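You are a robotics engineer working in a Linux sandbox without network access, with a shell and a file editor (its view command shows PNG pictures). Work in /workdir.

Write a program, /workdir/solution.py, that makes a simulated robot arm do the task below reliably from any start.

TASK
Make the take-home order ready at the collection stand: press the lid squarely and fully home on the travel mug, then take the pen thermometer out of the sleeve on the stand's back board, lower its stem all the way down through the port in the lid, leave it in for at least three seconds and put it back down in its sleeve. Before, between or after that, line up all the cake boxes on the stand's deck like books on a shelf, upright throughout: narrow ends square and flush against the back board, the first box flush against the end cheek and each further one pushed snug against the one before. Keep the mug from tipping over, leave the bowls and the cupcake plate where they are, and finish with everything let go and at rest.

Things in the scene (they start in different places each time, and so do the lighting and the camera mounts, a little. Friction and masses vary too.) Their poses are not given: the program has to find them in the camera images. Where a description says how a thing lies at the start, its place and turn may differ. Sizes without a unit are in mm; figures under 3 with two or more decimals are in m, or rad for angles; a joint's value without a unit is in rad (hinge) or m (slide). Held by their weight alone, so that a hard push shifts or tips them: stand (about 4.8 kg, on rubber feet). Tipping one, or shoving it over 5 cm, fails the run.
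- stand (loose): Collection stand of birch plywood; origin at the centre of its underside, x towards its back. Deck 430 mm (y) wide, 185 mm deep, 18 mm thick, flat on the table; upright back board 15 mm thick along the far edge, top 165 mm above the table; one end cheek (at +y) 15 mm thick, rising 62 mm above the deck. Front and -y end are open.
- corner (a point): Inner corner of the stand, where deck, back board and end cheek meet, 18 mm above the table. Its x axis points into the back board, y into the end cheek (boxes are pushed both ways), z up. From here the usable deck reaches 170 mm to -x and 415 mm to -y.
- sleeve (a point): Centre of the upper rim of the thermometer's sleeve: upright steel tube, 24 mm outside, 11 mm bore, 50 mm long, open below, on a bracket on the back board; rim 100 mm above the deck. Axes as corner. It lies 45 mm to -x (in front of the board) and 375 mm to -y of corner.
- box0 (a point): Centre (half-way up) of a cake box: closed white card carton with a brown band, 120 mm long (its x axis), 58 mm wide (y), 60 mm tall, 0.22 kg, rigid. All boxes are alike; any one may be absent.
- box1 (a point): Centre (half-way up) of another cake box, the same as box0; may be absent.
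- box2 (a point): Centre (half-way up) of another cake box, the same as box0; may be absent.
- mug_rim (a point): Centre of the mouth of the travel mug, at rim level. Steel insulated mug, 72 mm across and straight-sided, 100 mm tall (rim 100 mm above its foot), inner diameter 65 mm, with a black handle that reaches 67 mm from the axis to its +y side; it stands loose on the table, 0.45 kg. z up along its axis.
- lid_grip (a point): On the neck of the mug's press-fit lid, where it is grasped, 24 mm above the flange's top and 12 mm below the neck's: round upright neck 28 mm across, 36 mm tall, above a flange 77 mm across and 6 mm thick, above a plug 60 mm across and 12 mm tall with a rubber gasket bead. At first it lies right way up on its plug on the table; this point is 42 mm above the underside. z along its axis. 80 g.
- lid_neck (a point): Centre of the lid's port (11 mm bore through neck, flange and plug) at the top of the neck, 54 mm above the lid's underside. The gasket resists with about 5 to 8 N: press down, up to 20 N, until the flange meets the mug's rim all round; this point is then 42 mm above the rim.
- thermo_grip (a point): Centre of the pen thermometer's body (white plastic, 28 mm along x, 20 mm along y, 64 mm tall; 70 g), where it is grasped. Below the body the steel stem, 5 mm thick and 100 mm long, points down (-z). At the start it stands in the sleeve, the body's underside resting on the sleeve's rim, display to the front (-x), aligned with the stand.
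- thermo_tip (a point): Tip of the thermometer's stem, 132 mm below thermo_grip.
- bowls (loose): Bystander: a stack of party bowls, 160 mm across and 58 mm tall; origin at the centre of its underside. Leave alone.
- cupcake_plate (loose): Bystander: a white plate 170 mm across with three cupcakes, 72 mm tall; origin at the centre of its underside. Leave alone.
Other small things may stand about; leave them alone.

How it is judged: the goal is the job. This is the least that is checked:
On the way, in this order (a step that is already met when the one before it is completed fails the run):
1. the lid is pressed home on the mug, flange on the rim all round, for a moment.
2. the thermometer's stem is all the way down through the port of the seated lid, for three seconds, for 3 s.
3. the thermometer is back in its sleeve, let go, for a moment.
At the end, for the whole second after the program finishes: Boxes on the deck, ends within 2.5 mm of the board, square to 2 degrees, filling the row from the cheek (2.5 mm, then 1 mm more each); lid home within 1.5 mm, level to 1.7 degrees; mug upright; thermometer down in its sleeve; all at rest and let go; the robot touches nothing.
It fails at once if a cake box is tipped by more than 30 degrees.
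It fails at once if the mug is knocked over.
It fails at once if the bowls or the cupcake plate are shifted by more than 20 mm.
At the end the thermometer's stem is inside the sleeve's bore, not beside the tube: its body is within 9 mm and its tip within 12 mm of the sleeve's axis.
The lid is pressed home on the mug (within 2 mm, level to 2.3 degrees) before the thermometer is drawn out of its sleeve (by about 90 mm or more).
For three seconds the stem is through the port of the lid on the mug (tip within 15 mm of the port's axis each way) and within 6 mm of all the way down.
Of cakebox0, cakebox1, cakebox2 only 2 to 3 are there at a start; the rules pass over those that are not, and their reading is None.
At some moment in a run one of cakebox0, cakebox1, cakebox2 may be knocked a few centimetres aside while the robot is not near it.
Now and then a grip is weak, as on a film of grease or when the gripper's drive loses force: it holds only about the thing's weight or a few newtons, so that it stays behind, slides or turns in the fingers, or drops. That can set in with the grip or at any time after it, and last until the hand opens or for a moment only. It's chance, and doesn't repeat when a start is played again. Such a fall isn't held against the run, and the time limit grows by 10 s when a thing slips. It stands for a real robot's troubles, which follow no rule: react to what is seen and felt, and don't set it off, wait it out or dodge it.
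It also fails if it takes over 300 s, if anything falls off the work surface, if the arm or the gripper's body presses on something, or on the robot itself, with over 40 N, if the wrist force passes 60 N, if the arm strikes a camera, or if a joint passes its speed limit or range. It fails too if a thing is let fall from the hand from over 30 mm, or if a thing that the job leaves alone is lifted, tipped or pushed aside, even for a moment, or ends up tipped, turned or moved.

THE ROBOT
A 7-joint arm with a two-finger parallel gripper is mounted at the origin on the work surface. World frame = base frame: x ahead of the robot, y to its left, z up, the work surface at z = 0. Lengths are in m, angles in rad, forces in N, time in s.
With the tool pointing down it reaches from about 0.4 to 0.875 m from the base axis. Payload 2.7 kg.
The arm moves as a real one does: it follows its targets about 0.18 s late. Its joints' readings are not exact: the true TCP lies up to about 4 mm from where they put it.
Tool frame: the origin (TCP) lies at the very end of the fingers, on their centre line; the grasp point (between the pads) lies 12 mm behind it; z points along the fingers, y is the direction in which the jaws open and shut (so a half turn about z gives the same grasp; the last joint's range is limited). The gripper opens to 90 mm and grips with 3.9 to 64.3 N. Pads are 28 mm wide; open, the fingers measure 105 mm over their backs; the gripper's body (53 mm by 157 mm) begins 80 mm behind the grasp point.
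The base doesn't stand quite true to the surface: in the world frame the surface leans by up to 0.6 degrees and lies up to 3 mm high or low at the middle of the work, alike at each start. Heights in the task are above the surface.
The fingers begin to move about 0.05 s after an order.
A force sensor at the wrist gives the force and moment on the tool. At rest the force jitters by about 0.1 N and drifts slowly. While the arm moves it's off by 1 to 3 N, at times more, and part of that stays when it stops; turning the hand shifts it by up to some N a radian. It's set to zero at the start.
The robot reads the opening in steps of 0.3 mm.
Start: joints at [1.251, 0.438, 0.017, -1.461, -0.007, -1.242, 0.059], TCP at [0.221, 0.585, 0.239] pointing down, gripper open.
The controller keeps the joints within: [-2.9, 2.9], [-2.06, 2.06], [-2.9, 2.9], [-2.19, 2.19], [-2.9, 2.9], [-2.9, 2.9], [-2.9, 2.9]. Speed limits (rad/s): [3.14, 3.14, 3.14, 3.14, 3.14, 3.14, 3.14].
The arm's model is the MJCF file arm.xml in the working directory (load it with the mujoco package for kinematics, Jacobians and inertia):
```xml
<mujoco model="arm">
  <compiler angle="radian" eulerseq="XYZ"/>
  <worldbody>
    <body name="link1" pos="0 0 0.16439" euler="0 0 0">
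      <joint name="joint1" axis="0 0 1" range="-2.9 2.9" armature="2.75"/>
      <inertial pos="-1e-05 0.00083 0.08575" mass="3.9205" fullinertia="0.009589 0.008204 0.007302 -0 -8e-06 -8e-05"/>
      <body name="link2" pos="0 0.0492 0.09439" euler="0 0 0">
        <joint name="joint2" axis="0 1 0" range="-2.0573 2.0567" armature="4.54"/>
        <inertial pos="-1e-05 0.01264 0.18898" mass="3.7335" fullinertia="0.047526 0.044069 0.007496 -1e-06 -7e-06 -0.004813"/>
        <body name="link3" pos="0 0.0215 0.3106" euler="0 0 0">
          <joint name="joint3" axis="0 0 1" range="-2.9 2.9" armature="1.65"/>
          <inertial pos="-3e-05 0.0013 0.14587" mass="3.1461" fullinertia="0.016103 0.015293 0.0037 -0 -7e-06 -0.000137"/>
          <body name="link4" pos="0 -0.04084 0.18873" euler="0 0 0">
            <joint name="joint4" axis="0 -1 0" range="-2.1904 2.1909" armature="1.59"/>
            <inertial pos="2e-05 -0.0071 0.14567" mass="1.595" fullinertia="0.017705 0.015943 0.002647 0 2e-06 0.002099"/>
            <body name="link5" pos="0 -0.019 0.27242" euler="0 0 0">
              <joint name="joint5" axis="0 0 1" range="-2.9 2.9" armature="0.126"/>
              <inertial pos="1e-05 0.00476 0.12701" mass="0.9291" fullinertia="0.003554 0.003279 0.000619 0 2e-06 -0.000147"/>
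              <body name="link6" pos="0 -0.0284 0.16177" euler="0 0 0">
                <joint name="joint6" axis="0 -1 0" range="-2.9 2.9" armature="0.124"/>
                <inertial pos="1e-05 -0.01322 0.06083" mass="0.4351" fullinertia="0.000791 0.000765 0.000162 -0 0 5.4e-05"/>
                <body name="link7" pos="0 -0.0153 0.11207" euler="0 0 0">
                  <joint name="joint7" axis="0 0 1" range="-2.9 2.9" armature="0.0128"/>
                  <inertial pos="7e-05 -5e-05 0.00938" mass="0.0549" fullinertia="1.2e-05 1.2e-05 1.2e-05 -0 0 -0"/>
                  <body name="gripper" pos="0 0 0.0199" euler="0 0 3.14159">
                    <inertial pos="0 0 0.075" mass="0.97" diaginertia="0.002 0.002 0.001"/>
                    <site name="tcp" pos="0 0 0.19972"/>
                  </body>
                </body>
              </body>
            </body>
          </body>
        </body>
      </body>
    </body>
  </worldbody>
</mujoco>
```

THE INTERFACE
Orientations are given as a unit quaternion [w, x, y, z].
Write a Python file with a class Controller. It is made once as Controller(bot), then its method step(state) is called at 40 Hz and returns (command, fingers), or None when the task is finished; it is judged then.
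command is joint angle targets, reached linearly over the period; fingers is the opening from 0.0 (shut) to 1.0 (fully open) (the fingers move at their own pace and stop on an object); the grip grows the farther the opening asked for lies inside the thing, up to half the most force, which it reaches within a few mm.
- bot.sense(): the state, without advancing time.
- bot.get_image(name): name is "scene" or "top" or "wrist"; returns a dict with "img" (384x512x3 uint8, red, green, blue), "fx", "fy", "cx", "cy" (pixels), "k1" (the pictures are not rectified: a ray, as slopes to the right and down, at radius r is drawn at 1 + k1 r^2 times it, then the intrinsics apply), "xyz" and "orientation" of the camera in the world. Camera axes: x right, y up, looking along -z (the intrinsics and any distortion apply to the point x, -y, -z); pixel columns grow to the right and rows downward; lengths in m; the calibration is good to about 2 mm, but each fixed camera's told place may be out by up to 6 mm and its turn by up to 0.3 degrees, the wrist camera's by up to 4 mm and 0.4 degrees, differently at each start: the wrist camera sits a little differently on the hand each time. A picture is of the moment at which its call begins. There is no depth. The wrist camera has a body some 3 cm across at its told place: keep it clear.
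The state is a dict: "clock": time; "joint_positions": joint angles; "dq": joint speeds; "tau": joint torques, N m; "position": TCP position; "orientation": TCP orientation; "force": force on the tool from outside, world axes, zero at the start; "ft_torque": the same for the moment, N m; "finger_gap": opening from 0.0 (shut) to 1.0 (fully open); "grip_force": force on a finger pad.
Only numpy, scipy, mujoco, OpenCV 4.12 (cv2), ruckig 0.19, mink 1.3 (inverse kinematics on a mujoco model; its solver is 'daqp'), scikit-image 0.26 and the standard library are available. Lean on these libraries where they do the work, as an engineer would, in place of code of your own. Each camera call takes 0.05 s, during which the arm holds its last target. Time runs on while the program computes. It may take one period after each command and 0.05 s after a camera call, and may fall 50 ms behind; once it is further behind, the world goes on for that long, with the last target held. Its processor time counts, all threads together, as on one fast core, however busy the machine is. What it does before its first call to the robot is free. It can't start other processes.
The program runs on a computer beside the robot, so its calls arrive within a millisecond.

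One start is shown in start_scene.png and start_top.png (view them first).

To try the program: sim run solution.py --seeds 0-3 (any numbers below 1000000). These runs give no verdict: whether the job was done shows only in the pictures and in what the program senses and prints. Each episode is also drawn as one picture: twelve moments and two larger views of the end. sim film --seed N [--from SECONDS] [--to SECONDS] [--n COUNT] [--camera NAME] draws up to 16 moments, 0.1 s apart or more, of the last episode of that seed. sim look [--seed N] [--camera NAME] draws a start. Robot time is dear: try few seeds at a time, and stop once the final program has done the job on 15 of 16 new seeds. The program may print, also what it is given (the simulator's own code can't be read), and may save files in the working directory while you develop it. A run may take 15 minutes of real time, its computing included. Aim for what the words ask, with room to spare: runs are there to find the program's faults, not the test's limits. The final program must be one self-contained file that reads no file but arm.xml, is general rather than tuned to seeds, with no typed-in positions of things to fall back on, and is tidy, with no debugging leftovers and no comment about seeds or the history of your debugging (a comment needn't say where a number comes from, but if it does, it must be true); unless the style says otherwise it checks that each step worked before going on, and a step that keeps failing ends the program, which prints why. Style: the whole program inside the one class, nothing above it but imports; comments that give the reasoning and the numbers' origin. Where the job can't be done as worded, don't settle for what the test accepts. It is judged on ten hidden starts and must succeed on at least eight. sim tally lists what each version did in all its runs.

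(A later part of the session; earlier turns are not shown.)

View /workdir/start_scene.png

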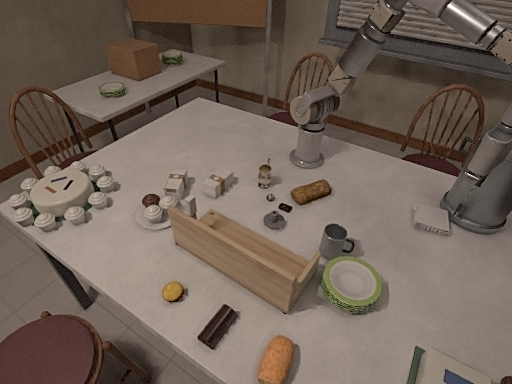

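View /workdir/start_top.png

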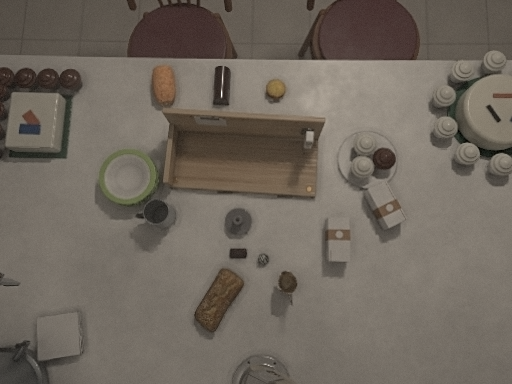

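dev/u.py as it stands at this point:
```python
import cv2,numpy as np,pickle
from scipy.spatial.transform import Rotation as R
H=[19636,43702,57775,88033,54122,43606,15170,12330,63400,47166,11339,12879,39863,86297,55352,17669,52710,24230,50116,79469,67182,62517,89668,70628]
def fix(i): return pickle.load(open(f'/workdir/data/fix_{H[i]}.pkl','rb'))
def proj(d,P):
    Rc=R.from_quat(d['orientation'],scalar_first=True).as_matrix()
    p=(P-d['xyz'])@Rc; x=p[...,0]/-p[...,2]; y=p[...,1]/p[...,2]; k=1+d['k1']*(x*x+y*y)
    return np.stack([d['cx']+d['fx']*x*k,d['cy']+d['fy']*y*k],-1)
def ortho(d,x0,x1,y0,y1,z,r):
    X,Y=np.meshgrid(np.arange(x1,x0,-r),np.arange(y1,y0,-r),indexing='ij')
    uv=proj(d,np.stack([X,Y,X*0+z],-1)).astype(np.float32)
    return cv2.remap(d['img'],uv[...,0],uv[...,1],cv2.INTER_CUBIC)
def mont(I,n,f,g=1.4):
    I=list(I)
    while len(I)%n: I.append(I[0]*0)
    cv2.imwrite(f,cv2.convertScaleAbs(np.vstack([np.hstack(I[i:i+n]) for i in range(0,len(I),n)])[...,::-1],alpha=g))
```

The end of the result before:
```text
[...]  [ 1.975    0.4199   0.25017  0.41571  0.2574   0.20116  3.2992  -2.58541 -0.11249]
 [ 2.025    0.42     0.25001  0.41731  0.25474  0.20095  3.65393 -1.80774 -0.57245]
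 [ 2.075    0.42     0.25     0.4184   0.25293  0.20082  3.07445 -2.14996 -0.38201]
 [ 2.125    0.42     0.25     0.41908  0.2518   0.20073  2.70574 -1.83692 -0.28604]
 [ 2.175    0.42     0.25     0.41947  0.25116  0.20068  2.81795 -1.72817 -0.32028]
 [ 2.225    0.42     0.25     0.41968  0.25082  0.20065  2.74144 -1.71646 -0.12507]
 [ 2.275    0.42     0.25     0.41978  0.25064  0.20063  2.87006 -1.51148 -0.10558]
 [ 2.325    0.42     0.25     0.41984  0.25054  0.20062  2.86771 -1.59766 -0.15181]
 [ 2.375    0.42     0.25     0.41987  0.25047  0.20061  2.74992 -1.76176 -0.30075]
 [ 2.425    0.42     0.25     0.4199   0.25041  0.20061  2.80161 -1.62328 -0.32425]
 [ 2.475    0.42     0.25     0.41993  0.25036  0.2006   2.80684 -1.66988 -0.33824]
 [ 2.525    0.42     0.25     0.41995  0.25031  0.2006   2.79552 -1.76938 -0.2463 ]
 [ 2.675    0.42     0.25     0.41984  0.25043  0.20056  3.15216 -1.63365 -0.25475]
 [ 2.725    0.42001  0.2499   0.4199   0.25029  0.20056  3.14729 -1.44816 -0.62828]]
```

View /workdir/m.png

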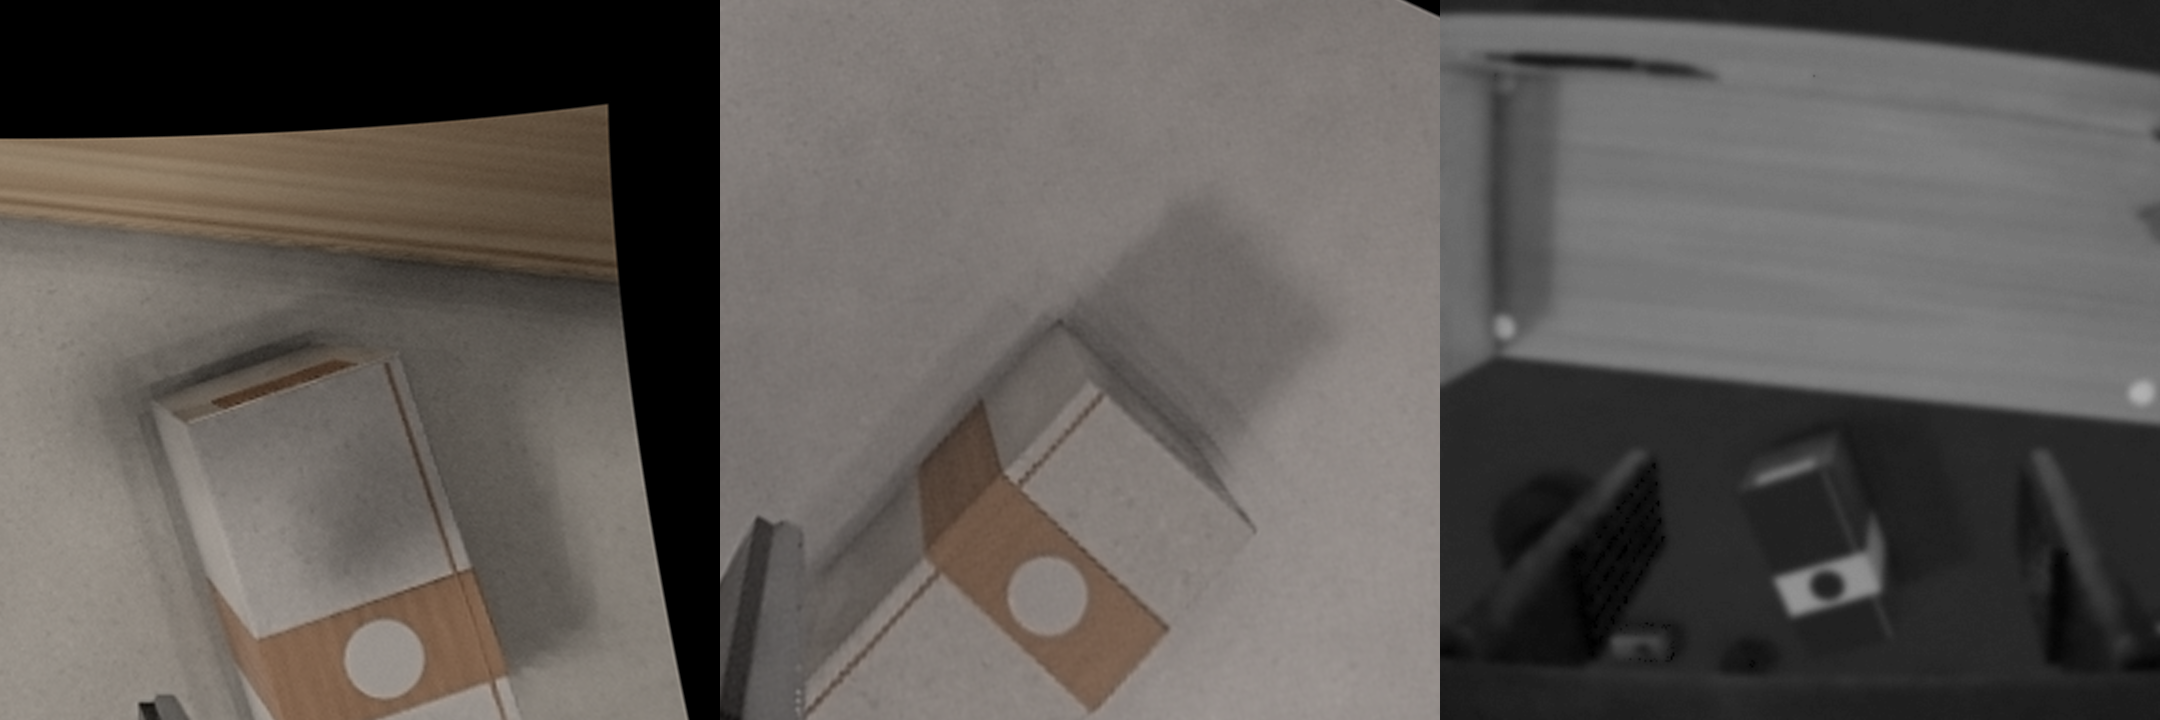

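```bash
cd /workdir/dev; cat > vis.py <<'E'
from types import SimpleNamespace

import cv2
import mink
import mujoco
import numpy as np
import ruckig
from scipy.optimize import least_squares
from scipy.spatial.transform import Rotation
from skimage.feature import peak_local_max


class Controller:
    # Shapes, in m, from the task's figures: ("box", low corner, high corner) or
    # ("can", radius, bottom, top). The stand's frame lies on the table under its inner corner,
    # the thermometer's at its grip point, the others' at the centre of the underside.
    SOLIDS = {
        "stand": [("box", (-.170, -.415, 0), (.015, .015, .018)),
                  ("box", (0, -.415, 0), (.015, .015, .165)),
                  ("box", (-.170, 0, 0), (.015, .015, .080))],
        "box": [("box", (-.060, -.029, 0), (.060, .029, .060))],
        "mug": [("can", .036, 0, .100)],
        "lid": [("can", .030, 0, .012), ("can", .0385, .012, .018), ("can", .014, .018, .054)],
        "pen": [("box", (-.014, -.010, -.032), (.014, .010, .032)), ("can", .0025, -.132, -.032)],
        # Only for masking the wrist pictures, so drawn a little large; y = 0 is the pad's face.
        "finger": [("box", (-.016, -.002, -.045), (.016, .012, .002)),
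                   ("box", (-.019, -.001, -.092), (.019, .022, -.035))],
        "palm": [("box", (-.033, -.085, -.150), (.033, .085, -.088))],
    }
    # The print on a box's top, measured in rectified wrist pictures.
    BAND_X, BAND_HALF, DOT_RADIUS, STRIPE_Y = .011, .014, .010, .025
    GREY, WARM, LINE = range(3)

    def __init__(self, bot):
        cv2.setNumThreads(1)
        self.bot = bot
        self.shapes = {kind: self._build_shape(solids) for kind, solids in self.SOLIDS.items()}
        self.mount = np.eye(4)
        self.things = []

    # ---------------------------------------------------------------- geometry

    @staticmethod
    def _frame(xyz=(0, 0, 0), turn=(0, 0, 0)):
        frame = np.eye(4)
        frame[:3, :3] = Rotation.from_rotvec(turn).as_matrix()
        frame[:3, 3] = xyz
        return frame

    @classmethod
    def _told_frame(cls, xyz, quat):
        return cls._frame(xyz, Rotation.from_quat(quat, scalar_first=True).as_rotvec())

    @staticmethod
    def _apply(frame, points):
        return np.asarray(points) @ frame[:3, :3].T + frame[:3, 3]

    @staticmethod
    def _yaw(frame):
        return np.arctan2(frame[1, 0], frame[0, 0])

    @staticmethod
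    def _build_shape(solids):
        spec = mujoco.MjSpec()
        for form, *dims in solids:
            if form == "box":
                low, high = np.array(dims)
                spec.worldbody.add_geom(type=mujoco.mjtGeom.mjGEOM_BOX, pos=(low + high) / 2,
                                        size=(high - low) / 2)
            else:
                radius, bottom, top = dims
                spec.worldbody.add_geom(type=mujoco.mjtGeom.mjGEOM_CYLINDER, pos=(0, 0, (bottom + top) / 2),
                                        size=(radius, (top - bottom) / 2, 0))
        model = spec.compile()
        data = mujoco.MjData(model)
        mujoco.mj_forward(model, data)
        return model, data

    def _depth(self, kind, pose, eye, points):
        """Where the rays from eye to points first meet a shape: 1 at the point, inf if they miss."""
        to_local = np.linalg.inv(pose)
        start = self._apply(to_local, eye)
        rays = self._apply(to_local, points) - start
        length = np.linalg.norm(rays, axis=1)
        dist, geom = np.zeros(len(rays)), np.zeros(len(rays), np.int32)
        mujoco.mj_multiRay(*self.shapes[kind], start, (rays / length[:, None]).ravel(), None, True, -1,
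                           geom, dist, None, len(rays), 10.)
        return np.where(geom < 0, np.inf, dist / length)

    # ---------------------------------------------------------------- pictures

    def _shot(self, name):
        state, raw = self.bot.sense(), self.bot.get_image(name)
        rgb = raw["img"].astype(np.float32)
        red, blue = cv2.blur(rgb[..., 0], (7, 7)) + 1, cv2.blur(rgb[..., 2], (7, 7)) + 1
        # The table is the commonest neutral surface, so the low quartile of red/blue is white.
        # "Warm" is then near zero on all that is white, grey or shaded, and high on wood and band.
        warm = rgb[..., 0] - np.percentile(red / blue, 25) * rgb[..., 2]
        return SimpleNamespace(
            wrist=name == "wrist", told=self._told_frame(raw["xyz"], raw["orientation"]),
            tool=self._told_frame(state["position"], state["orientation"]), gap=.090 * state["finger_gap"],
            focal=np.array([raw["fx"], raw["fy"]]), centre=np.array([raw["cx"], raw["cy"]]), k1=raw["k1"],
            grey=rgb.mean(axis=2), warm=warm.astype(np.float32), rgb=raw["img"])

    def _camera(self, shot, mount=None):
        return shot.told @ (self.mount if mount is None else mount) if shot.wrist else shot.told

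    def _project(self, shot, points, mount=None):
        camera = self._camera(shot, mount)
        local = (points - camera[:3, 3]) @ camera[:3, :3]
        slope = local[..., :2] * (1, -1) / np.maximum(-local[..., 2:], 1e-3)
        # Past the picture's corners (radius 0.9 and more) the lens formula would fold rays back in.
        radius2 = np.minimum((slope ** 2).sum(axis=-1, keepdims=True), 1.4)
        return shot.centre + shot.focal * slope * (1 + shot.k1 * radius2)

    @staticmethod
    def _sample(image, pixels):
        return cv2.remap(image, pixels.astype(np.float32), None, cv2.INTER_LINEAR, borderMode=cv2.BORDER_REPLICATE)

    # ---------------------------------------------------------------- edge fitting

    def _edges(self, kind, eye):
        """Edge samples of a shape seen from eye (both in its own frame), one per row:
        point, direction along, direction across, channel, sign of the step across (0: either),
        and whether it only counts where it is part of the outline."""
        rows = []

        def add(point, along, across, channel, sign, outline):
            rows.append(np.column_stack([np.broadcast_to(part, point.shape) for part in (point, along, across)]
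                                        + [np.tile((channel, sign, outline), (len(point), 1))]))

        def line(start, end, across, channel, sign, outline, step=.004):
            start, end = np.array(start, float), np.array(end, float)
            length = np.linalg.norm(end - start)
            share = np.linspace(0, 1, int(length / step) + 2)[1:-1, None]
            add(start + share * (end - start), (end - start) / length, across, channel, sign, outline)

        def ring(centre, radius, lean, channel, sign, outline, count=48):
            angle = np.linspace(0, 2 * np.pi, count, endpoint=False)
            out = np.column_stack([np.cos(angle), np.sin(angle), 0 * angle])
            add(centre + radius * out, np.cross((0, 0, 1), out), out + (0, 0, lean), channel, sign, outline)

        def cuboid(low, high, channel, sign, outline, step):
            middle, half = np.add(low, high) / 2, np.subtract(high, low) / 2
            for axis in np.eye(3):
                for a, b in ((1, 1), (1, -1), (-1, 1), (-1, -1)):
                    out = a * np.roll(axis, 1) + b * np.roll(axis, 2)
                    line(middle + half * (out - axis), middle + half * (out + axis), out, channel, sign, outline, step)

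        def limbs(radius, bottom, top, channel, sign):
            for turn in (1, -1):
                angle = np.arctan2(eye[1], eye[0]) + turn * np.arccos(min(1, radius / np.hypot(*eye[:2])))
                out = np.array([np.cos(angle), np.sin(angle), 0])
                line(radius * out + (0, 0, bottom), radius * out + (0, 0, top), out, channel, sign, True, .003)

        if kind == "stand":
            # Wood grain hides the inner edges; the outline against the table is what is reliable.
            for _, low, high in self.SOLIDS[kind]:
                cuboid(low, high, self.WARM, -1, True, .008)
        elif kind == "box":
            # White card on a white table has hardly an outline, so the print carries the fit.
            ring((self.BAND_X, 0, .060), self.DOT_RADIUS, 0, self.WARM, 1, False, 24)
            for side in (1, -1):
                x = self.BAND_X + side * self.BAND_HALF
                line((x, -.028, .060), (x, .023, .060), (side, 0, 0), self.WARM, -1, False, .003)
                line((x + side * .002, self.STRIPE_Y, .060), (side * .057, self.STRIPE_Y, .060), (0, 1, 0),
                     self.LINE, 1, False, .003)
        elif kind == "mug":
            ring((0, 0, .100), .0325, 0, self.GREY, 1, False, 72)
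            limbs(.036, .020, .095, self.GREY, 0)
        elif kind == "lid":
            ring((0, 0, .054), .0055, 0, self.GREY, 1, False, 24)
            ring((0, 0, .018), .0385, 1, self.GREY, 0, True)
            ring((0, 0, .012), .0385, -1, self.GREY, 0, True)
        return np.vstack(rows)

    def _hidden(self, thing, shot, eye, points):
        """Which points lie behind the hand or another known thing."""
        blockers = [(other.kind, other.pose) for other in self.things if other is not thing]
        if shot.wrist:
            blockers += [("palm", shot.tool)] + [
                ("finger", shot.tool @ self._frame(turn=(0, 0, turn)) @ self._frame((0, shot.gap / 2, 0)))
                for turn in (0, np.pi)]
        return np.any([self._depth(kind, pose, eye, points) < .99 for kind, pose in blockers]
                      + [np.zeros(len(points), bool)], axis=0)

    def _match(self, thing, shot, reach):
        """Search the picture up to reach pixels across each visible edge sample of a thing."""
        eye = self._camera(shot)[:3, 3]
        edges = self._edges(thing.kind, self._apply(np.linalg.inv(thing.pose), eye))
        point, beside, beyond = (self._apply(thing.pose, edges[:, :3] + .0005 * step)
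                                 for step in (0, edges[:, 3:6], edges[:, 6:9]))
        pixel = self._project(shot, point)
        along = self._project(shot, beside) - pixel
        along /= np.linalg.norm(along, axis=1, keepdims=True) + 1e-12
        normal = along[:, ::-1] * (1, -1)
        normal *= np.sign(((self._project(shot, beyond) - pixel) * normal).sum(axis=1, keepdims=True))
        seen = np.where(edges[:, 11] > 0, np.isinf(self._depth(thing.kind, thing.pose, eye, beyond)),
                        self._depth(thing.kind, thing.pose, eye, point) > .995)
        seen &= np.all((pixel > 4) & (pixel < np.array(shot.grey.shape[::-1]) - 5), axis=1)
        seen &= ~self._hidden(thing, shot, eye, point)
        edges, pixel, along, normal = edges[seen], pixel[seen], along[seen], normal[seen]
        match = SimpleNamespace(thing=thing, shot=shot, visible=len(edges), local=edges[:, :3], pixel=pixel,
                                normal=normal, shift=np.zeros(0), channel=edges[:, 9])
        if not len(edges):
            return match

        # Profiles in half-pixel steps, averaged over 3 pixels along the edge against the noise.
        offsets = np.arange(-reach - 2, reach + 2.1, .5)
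        grid = pixel[:, None] + offsets[None, :, None] * normal[:, None]
        grey, warm = (np.mean([self._sample(image, grid + k * along[:, None]) for k in (-1, 0, 1)], axis=0)
                      for image in (shot.grey, shot.warm))
        responses = np.stack([grey[:, 6:-2] - grey[:, 2:-6], warm[:, 7:-1] - warm[:, 1:-7],
                              (grey[:, 7:-1] + grey[:, 1:-7]) / 2 - grey[:, 4:-4]])
        response = responses[edges[:, 9].astype(int), np.arange(len(edges))]
        response = np.where(edges[:, 10:11] == 0, abs(response), response * edges[:, 10:11])
        offsets = offsets[4:-4]
        # Of the local peaks take the strongest, with some preference for the nearest.
        left, middle, right = response[:, :-2], response[:, 1:-1], response[:, 2:]
        merit = np.where((middle >= left) & (middle > right), middle, 0) * np.exp(-(offsets[1:-1] / reach) ** 2)
        best = merit.argmax(axis=1)
        left, middle, right, merit = (part[np.arange(len(best)), best] for part in (left, middle, right, merit))
        found = merit > 4  # grey levels; the pixel noise is about 2
        shift = offsets[best + 1] + .25 * (right - left) / np.maximum(2 * middle - left - right, 1e-6)
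        match.local, match.normal, match.shift = edges[found, :3], normal[found], shift[found]
        match.pixel = pixel[found] + match.shift[:, None] * match.normal
        match.channel = edges[found, 9]
        return match

    def _fit(self, things, shots, spreads, reaches=(12, 6, 3, 2), mount_spread=None):
        """Move things (and the wrist camera's mount, if mount_spread is given) until their edges
        lie on those in the shots. A spread is how far off a pose is expected to be, as three
        shifts and three turns in its own frame; 0 fixes that freedom. Sets each thing's
        support: the share of its visible edge samples found within a pixel of the fit."""
        starts = [thing.pose for thing in things] + [self.mount]
        spread = np.array([*spreads, np.zeros(6) if mount_spread is None else mount_spread], float)
        free = spread > 0

        def poses(x):
            change = np.zeros_like(spread)
            change[free] = x * spread[free]
            return [start @ self._frame(row[:3], row[3:]) for start, row in zip(starts, change)]

        def misses(x, scale):
            *placed, mount = poses(x)
            miss = np.concatenate([
                ((self._project(m.shot, self._apply(placed[index], m.local), mount) - m.pixel) * m.normal).sum(axis=1)
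                for index, m in matches] + [[]])
            # Cauchy loss on the edges only, so that false edges lose their say but the prior does not.
            return np.concatenate([np.sign(miss) * scale * np.sqrt(np.log1p((miss / scale) ** 2)), x])

        x = np.zeros(free.sum())
        for reach in reaches:
            matches = [(index, self._match(thing, shot, reach)) for index, thing in enumerate(things) for shot in shots]
            matches = [(index, m) for index, m in matches if len(m.local)]
            x = least_squares(misses, x, args=(reach / 4,), method="lm", xtol=1e-3, ftol=1e-3).x
            *placed, self.mount = poses(x)
            for thing, pose in zip(things, placed):
                thing.pose = pose
        for thing in things:
            thing.support = self._support(thing, shots)

    def _support(self, thing, shots):
        matches = [self._match(thing, shot, 2) for shot in shots]
        # Fewer than 30 samples in view prove nothing.
        return sum((abs(m.shift) < 1).sum() for m in matches) / max(30, sum(m.visible for m in matches))

    # ---------------------------------------------------------------- finding things from afar

    CELL = .0025
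    GRID = np.stack(np.meshgrid(np.arange(0, .9, CELL), np.arange(-.75, .75, CELL), indexing="ij"), axis=-1)
    IN_REACH = abs(np.linalg.norm(GRID, axis=-1) - .6) < .275

    def _plan_view(self, shot, image, height):
        """A picture as a map of the level plane at a height."""
        return self._sample(image, self._project(shot, np.dstack([self.GRID, np.full(self.GRID.shape[:2], height)])))

    def _thing(self, kind, xy, yaw=0., height=0.):
        return SimpleNamespace(kind=kind, pose=self._frame((*xy, height), (0, 0, yaw)), support=0.)

    def _peaks(self, score, count):
        cells = peak_local_max(score * self.IN_REACH, min_distance=14, num_peaks=count)
        return [tuple(cell) for cell in cells]

    def _find_stand(self, top):
        """The stand is the largest patch of wood colour."""
        wood = self._plan_view(top, top.warm / (top.grey + 10), .018) > .13
        wood = cv2.morphologyEx((wood & self.IN_REACH).astype(np.uint8), cv2.MORPH_OPEN, np.ones((25, 25)))
        _, labels, stats, _ = cv2.connectedComponentsWithStats(wood)
        centre = self.GRID[labels == 1 + stats[1:, cv2.CC_STAT_AREA].argmax()].mean(axis=0)
        tries = []
        for yaw in np.radians(np.arange(-30, 31, 10)):
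            # The patch includes the board's face, which moves its centre to about 55 mm before the board.
            stand = self._thing("stand", centre, yaw)
            stand.pose = stand.pose @ self._frame((.055, .200, 0))
            self._fit([stand], [top], [(.03, .03, 0, 0, 0, .2)], (14, 8, 4, 2))
            tries.append(stand)
        return max(tries, key=lambda stand: stand.support)

    def _ring_score(self, shot, radius, height):
        """Map of how much of a level circle, darker inside than out, shows around each place."""
        view = np.log(cv2.GaussianBlur(self._plan_view(shot, shot.grey, height), None, .8) + 5)
        slope = np.stack([cv2.Sobel(view, cv2.CV_32F, 0, 1), cv2.Sobel(view, cv2.CV_32F, 1, 0)])
        slope /= np.linalg.norm(slope, axis=0) + .25
        offset = np.mgrid[-20:21, -20:21] * self.CELL
        distance = np.linalg.norm(offset, axis=0) + 1e-9
        weight = np.exp(-((distance - radius) / self.CELL) ** 2)
        return sum(cv2.filter2D(s, -1, k) for s, k in zip(slope, offset / distance * weight / weight.sum()))

    def _find_round(self, top, scene):
        """Likeliest places of mug and lid, best first. Only a circle at the right height lines up in both cameras."""
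        def wide(score):
            return cv2.dilate(score, np.ones((5, 5)))  # the cameras disagree by some mm
        mug = self._ring_score(top, .0325, .100) + wide(self._ring_score(scene, .0325, .100))
        lid = (self._ring_score(top, .0385, .016) + wide(self._ring_score(scene, .0385, .016))
               + .5 * self._ring_score(top, .0055, .054))
        self.dbg = [[round(float(s[c]), 2) for c in self._peaks(s, 3)] for s in (mug, lid)]
        return [[self._thing(kind, self.GRID[cell]) for cell in self._peaks(score, 3)]
                for kind, score in (("mug", mug), ("lid", lid))]

    def _find_boxes(self, shot, floor=0.):
        """Places where the band with its dot shows on white card, at the height of a box's top."""
        view = self._plan_view(shot, np.clip(shot.warm / (shot.grey + 10), 0, .4), floor + .060)
        offset = np.mgrid[-18:19, -18:19] * self.CELL
        yaws = np.radians(np.arange(0, 180, 10))
        scores = []
        for yaw in yaws:
            x, y = np.tensordot(self._frame(turn=(0, 0, -yaw))[:2, :2], offset, 1)
            band = (abs(x) < self.BAND_HALF) & (np.hypot(x, y) > self.DOT_RADIUS)
            face = (abs(x) < .036) & (abs(y) < .027)
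            pattern = cv2.GaussianBlur(band.astype(np.float32), None, 1.2)
            pattern = (pattern - pattern[face].mean()) * face
            mean, square = (cv2.filter2D(v, -1, face / face.sum()) for v in (view, view ** 2))
            # Normalised correlation, damped where there is hardly any colour.
            scores.append(cv2.filter2D(view, -1, pattern / np.sqrt((pattern ** 2).sum() * face.sum()))
                          / np.sqrt(np.maximum(square - mean ** 2, 0) + .03 ** 2))
        score, turn = np.max(scores, axis=0), np.argmax(scores, axis=0)
        self.dbg = [round(float(score[c]), 2) for c in self._peaks(score, 5)]
        boxes = [self._thing("box", self.GRID[cell], yaws[turn[cell]], floor)
                 for cell in self._peaks(score, 5) if score[cell] > .65]
        for box in boxes:
            box.pose = box.pose @ self._frame((-self.BAND_X, 0, 0))
        return boxes
E
cat >> u.py <<'E'
class Bot:
    def __init__(s): s.st=dict(position=np.zeros(3),orientation=np.array([1.,0,0,0]),finger_gap=1.,joint_positions=np.zeros(7))
    def sense(s): return s.st
    def get_image(s,n): return s.d
def shot(c,name,d,st=None):
    c.bot.d=d
    if st: c.bot.st=st
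    s=c._shot(name); s.st=c.bot.st; s.rgb=d['img']; return s
def draw(c,sh,things,k=2,reach=2):
    im=cv2.resize(sh.rgb,None,fx=k,fy=k,interpolation=cv2.INTER_CUBIC)
    for t in things:
        m=c._match(t,sh,reach)
        if not len(m.local): continue
        for p,s in zip(m.pixel-m.shift[:,None]*m.normal,m.shift):
            cv2.circle(im,tuple(np.round(((p+.5)*k-.5)*8).astype(int)),8,(0,255,0) if abs(s)<.5 else (0,80,255) if abs(s)<1 else (255,0,0),-1,cv2.LINE_AA,3)
    return im
np.set_printoptions(precision=4,suppress=True,linewidth=170)
E
cat > t1.py <<'E'
from u import *; from vis import Controller; import time
I=[]
for i in range(24):
    c=Controller(Bot()); F=fix(i); top=shot(c,'top',F['top']); sc=shot(c,'scene',F['scene'])
    t=time.process_time()
    st=c._find_stand(top); t1=time.process_time(); m,l=c._find_round(top,sc); d=c.dbg; t2=time.process_time(); b=c._find_boxes(top)
    print(i,np.round([t1-t,t2-t1,time.process_time()-t2],2),round(st.support,2),st.pose[:2,3],round(c._yaw(st.pose),2),d,c.dbg,m[0].pose[:2,3],l[0].pose[:2,3],[round(np.hypot(*x.pose[:2,3]),2) for x in b])
    I.append(draw(c,top,[st,m[0],l[0]]+b,1,3)[80:320,80:490])
mont(I,4,'../m.png')
E
OMP_NUM_THREADS=1 python t1.py
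```

View /workdir/m.png

```text
0 [0.33 0.3  0.72] 0.89 [0.7371 0.1201] -0.11 [[1.24, 0.88, 0.86], [1.6, 1.2, 1.09]] [0.95, 0.95, 0.77, 0.72, 0.71] [0.365  0.3375] [0.44   0.1275] [np.float64(0.46), np.float64(0.44), np.float64(0.64), np.float64(0.76), np.float64(0.35)]
1 [0.32 0.26 0.66] 0.94 [0.6884 0.2195] -0.0 [[1.39, 0.88, 0.88], [1.5, 1.23, 1.15]] [0.94, 0.94, 0.78, 0.72, 0.68] [0.43   0.3725] [0.4275 0.115 ] [np.float64(0.43), np.float64(0.52), np.float64(0.65), np.float64(0.83), np.float64(0.73)]
2 [0.31 0.26 0.73] 0.94 [0.7229 0.1687] -0.04 [[1.66, 0.93, 0.73], [1.74, 1.12, 1.1]] [0.95, 0.94, 0.77, 0.73, 0.71] [0.4025 0.23  ] [0.4675 0.015 ] [np.float64(0.49), np.float64(0.72), np.float64(0.63), np.float64(0.68), np.float64(0.77)]
3 [0.34 0.29 0.74] 0.89 [0.7053 0.1626] -0.06 [[1.62, 0.94, 0.72], [1.48, 1.13, 1.09]] [0.94, 0.92, 0.73, 0.72, 0.65] [0.3875 0.355 ] [0.4575 0.0425] [np.float64(0.68), np.float64(0.48), np.float64(0.61), np.float64(0.35), np.float64(0.74)]
4 [0.34 0.27 0.73] 0.83 [0.7174 0.1531] -0.12 [[1.63, 0.81, 0.79], [1.22, 1.14, 1.07]] [0.94, 0.93, 0.76, 0.71, 0.69] [0.335 0.275] [ 0.845  -0.0325] [np.float64(0.43), np.float64(0.46), np.float64(0.62), np.float64(0.76), np.float64(0.34)]
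5 [0.34 0.29 0.73] 0.94 [0.6887 0.1015] -0.0 [[1.62, 0.86, 0.77], [1.72, 1.34, 1.11]] [0.94, 0.94, 0.75, 0.72, 0.71] [0.395  0.2975] [0.4425 0.0725] [np.float64(0.57), np.float64(0.45), np.float64(0.62), np.float64(0.77), np.float64(0.87)]
6 [0.34 0.29 0.72] 0.99 [0.6943 0.2132] -0.02 [[1.47, 0.73, 0.71], [1.46, 1.14, 1.07]] [0.92, 0.92, 0.92, 0.7, 0.69] [0.345  0.4075] [0.415  0.0925] [np.float64(0.56), np.float64(0.43), np.float64(0.49), np.float64(0.63), np.float64(0.68)]
7 [0.34 0.28 0.73] 0.95 [0.6598 0.2652] 0.06 [[1.66, 0.75, 0.75], [1.76, 1.14, 1.12]] [0.95, 0.93, 0.76, 0.64, 0.62] [0.295  0.3425] [0.4275 0.0575] [np.float64(0.45), np.float64(0.69), np.float64(0.63)]
8 [0.38 0.32 0.67] 0.92 [0.6905 0.1955] 0.09 [[1.51, 0.84, 0.78], [1.34, 1.19, 1.16]] [0.96, 0.94, 0.76, 0.71, 0.69] [0.4225 0.2325] [0.455  0.0525] [np.float64(0.44), np.float64(0.49), np.float64(0.64), np.float64(0.35), np.float64(0.77)]
9 [0.36 0.26 0.66] 0.8 [0.6967 0.1306] 0.07 [[1.59, 0.86, 0.78], [1.57, 1.17, 1.16]] [0.95, 0.94, 0.94, 0.75, 0.74] [0.475 0.275] [0.4525 0.0775] [np.float64(0.49), np.float64(0.72), np.float64(0.43), np.float64(0.65), np.float64(0.69)]
10 [0.33 0.25 0.7 ] 0.88 [0.6999 0.1084] -0.01 [[1.63, 0.84, 0.78], [1.47, 1.04, 1.03]] [0.92, 0.91, 0.73, 0.68, 0.68] [0.39  0.235] [0.5225 0.2175] [np.float64(0.44), np.float64(0.46), np.float64(0.6), np.float64(0.78), np.float64(0.35)]
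11 [0.36 0.3  0.8 ] 0.89 [0.6835 0.1679] 0.09 [[1.55, 0.84, 0.78], [1.3, 1.25, 1.2]] [0.95, 0.93, 0.74, 0.73, 0.71] [0.3375 0.395 ] [ 0.5775 -0.435 ] [np.float64(0.47), np.float64(0.6), np.float64(0.6), np.float64(0.78), np.float64(0.34)]
12 [0.38 0.32 0.76] 0.9 [0.6918 0.2321] 0.07 [[1.44, 0.89, 0.85], [1.5, 1.32, 1.02]] [0.95, 0.95, 0.76, 0.72, 0.68] [0.4525 0.3325] [0.4125 0.1425] [np.float64(0.44), np.float64(0.48), np.float64(0.64), np.float64(0.76), np.float64(0.86)]
13 [0.3  0.32 0.67] 0.95 [0.7083 0.1441] -0.06 [[1.51, 0.77, 0.75], [1.67, 1.16, 1.09]] [0.94, 0.92, 0.72, 0.71, 0.7] [0.3575 0.36  ] [0.4275 0.1175] [np.float64(0.59), np.float64(0.45), np.float64(0.66), np.float64(0.76), np.float64(0.63)]
14 [0.29 0.27 0.63] 0.82 [0.6873 0.1654] -0.05 [[1.65, 0.81, 0.72], [1.54, 1.24, 1.09]] [0.95, 0.95, 0.94, 0.77, 0.71] [0.3275 0.3975] [0.4375 0.115 ] [np.float64(0.46), np.float64(0.46), np.float64(0.6), np.float64(0.6), np.float64(0.34)]
15 [0.35 0.3  0.63] 0.92 [0.7309 0.182 ] -0.11 [[1.55, 0.77, 0.75], [1.63, 1.21, 1.19]] [0.93, 0.92, 0.75, 0.67, 0.65] [0.3125 0.345 ] [0.445  0.0325] [np.float64(0.47), np.float64(0.42), np.float64(0.67), np.float64(0.75)]
16 [0.24 0.33 0.71] 0.92 [0.7034 0.1856] -0.05 [[1.24, 0.83, 0.79], [1.37, 1.16, 1.01]] [0.94, 0.93, 0.76, 0.76, 0.68] [0.3725 0.2625] [0.4325 0.0725] [np.float64(0.52), np.float64(0.65), np.float64(0.66), np.float64(0.64), np.float64(0.78)]
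17 [0.26 0.26 0.69] 0.94 [0.7039 0.1437] -0.03 [[1.49, 0.88, 0.86], [1.5, 1.04, 0.99]] [0.93, 0.92, 0.91, 0.75, 0.69] [0.49 0.29] [0.4575 0.14  ] [np.float64(0.54), np.float64(0.45), np.float64(0.46), np.float64(0.68), np.float64(0.86)]
18 [0.35 0.27 0.78] 0.84 [0.7072 0.1149] -0.06 [[1.61, 0.84, 0.68], [1.34, 1.09, 1.04]] [0.93, 0.92, 0.76, 0.7, 0.67] [0.51  0.405] [ 0.46  -0.025] [np.float64(0.44), np.float64(0.48), np.float64(0.64), np.float64(0.35), np.float64(0.76)]
19 [0.33 0.31 0.75] 0.87 [0.7298 0.1904] -0.11 [[1.5, 0.81, 0.8], [1.66, 1.22, 1.13]] [0.94, 0.94, 0.74, 0.66, 0.66] [0.43  0.175] [0.46  0.035] [np.float64(0.47), np.float64(0.46), np.float64(0.66), np.float64(0.76), np.float64(0.35)]
20 [0.35 0.28 0.7 ] 0.91 [0.6827 0.2077] 0.1 [[1.58, 0.76, 0.76], [1.71, 1.16, 1.12]] [0.92, 0.91, 0.89, 0.75, 0.7] [0.3875 0.34  ] [0.4525 0.135 ] [np.float64(0.45), np.float64(0.46), np.float64(0.56), np.float64(0.58), np.float64(0.77)]
21 [0.29 0.29 0.71] 0.8 [0.6593 0.1415] 0.1 [[1.5, 0.77, 0.74], [1.67, 1.11, 1.08]] [0.93, 0.92, 0.72, 0.69, 0.66] [0.42 0.28] [0.495  0.2125] [np.float64(0.47), np.float64(0.42), np.float64(0.58), np.float64(0.76), np.float64(0.35)]
22 [0.37 0.32 0.73] 0.9 [0.6586 0.2247] 0.11 [[1.54, 0.92, 0.85], [1.75, 1.2, 1.11]] [0.94, 0.93, 0.77, 0.68, 0.67] [0.3875 0.335 ] [0.4125 0.1375] [np.float64(0.48), np.float64(0.41), np.float64(0.62), np.float64(0.57), np.float64(0.74)]
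23 [0.31 0.29 0.72] 0.75 [0.7178 0.1879] -0.09 [[1.49, 0.8, 0.72], [1.3, 1.14, 1.13]] [0.94, 0.93, 0.79, 0.7, 0.68] [0.3625 0.4225] [0.4725 0.1575] [np.float64(0.68), np.float64(0.48), np.float64(0.66), np.float64(0.35), np.float64(0.72)]
```

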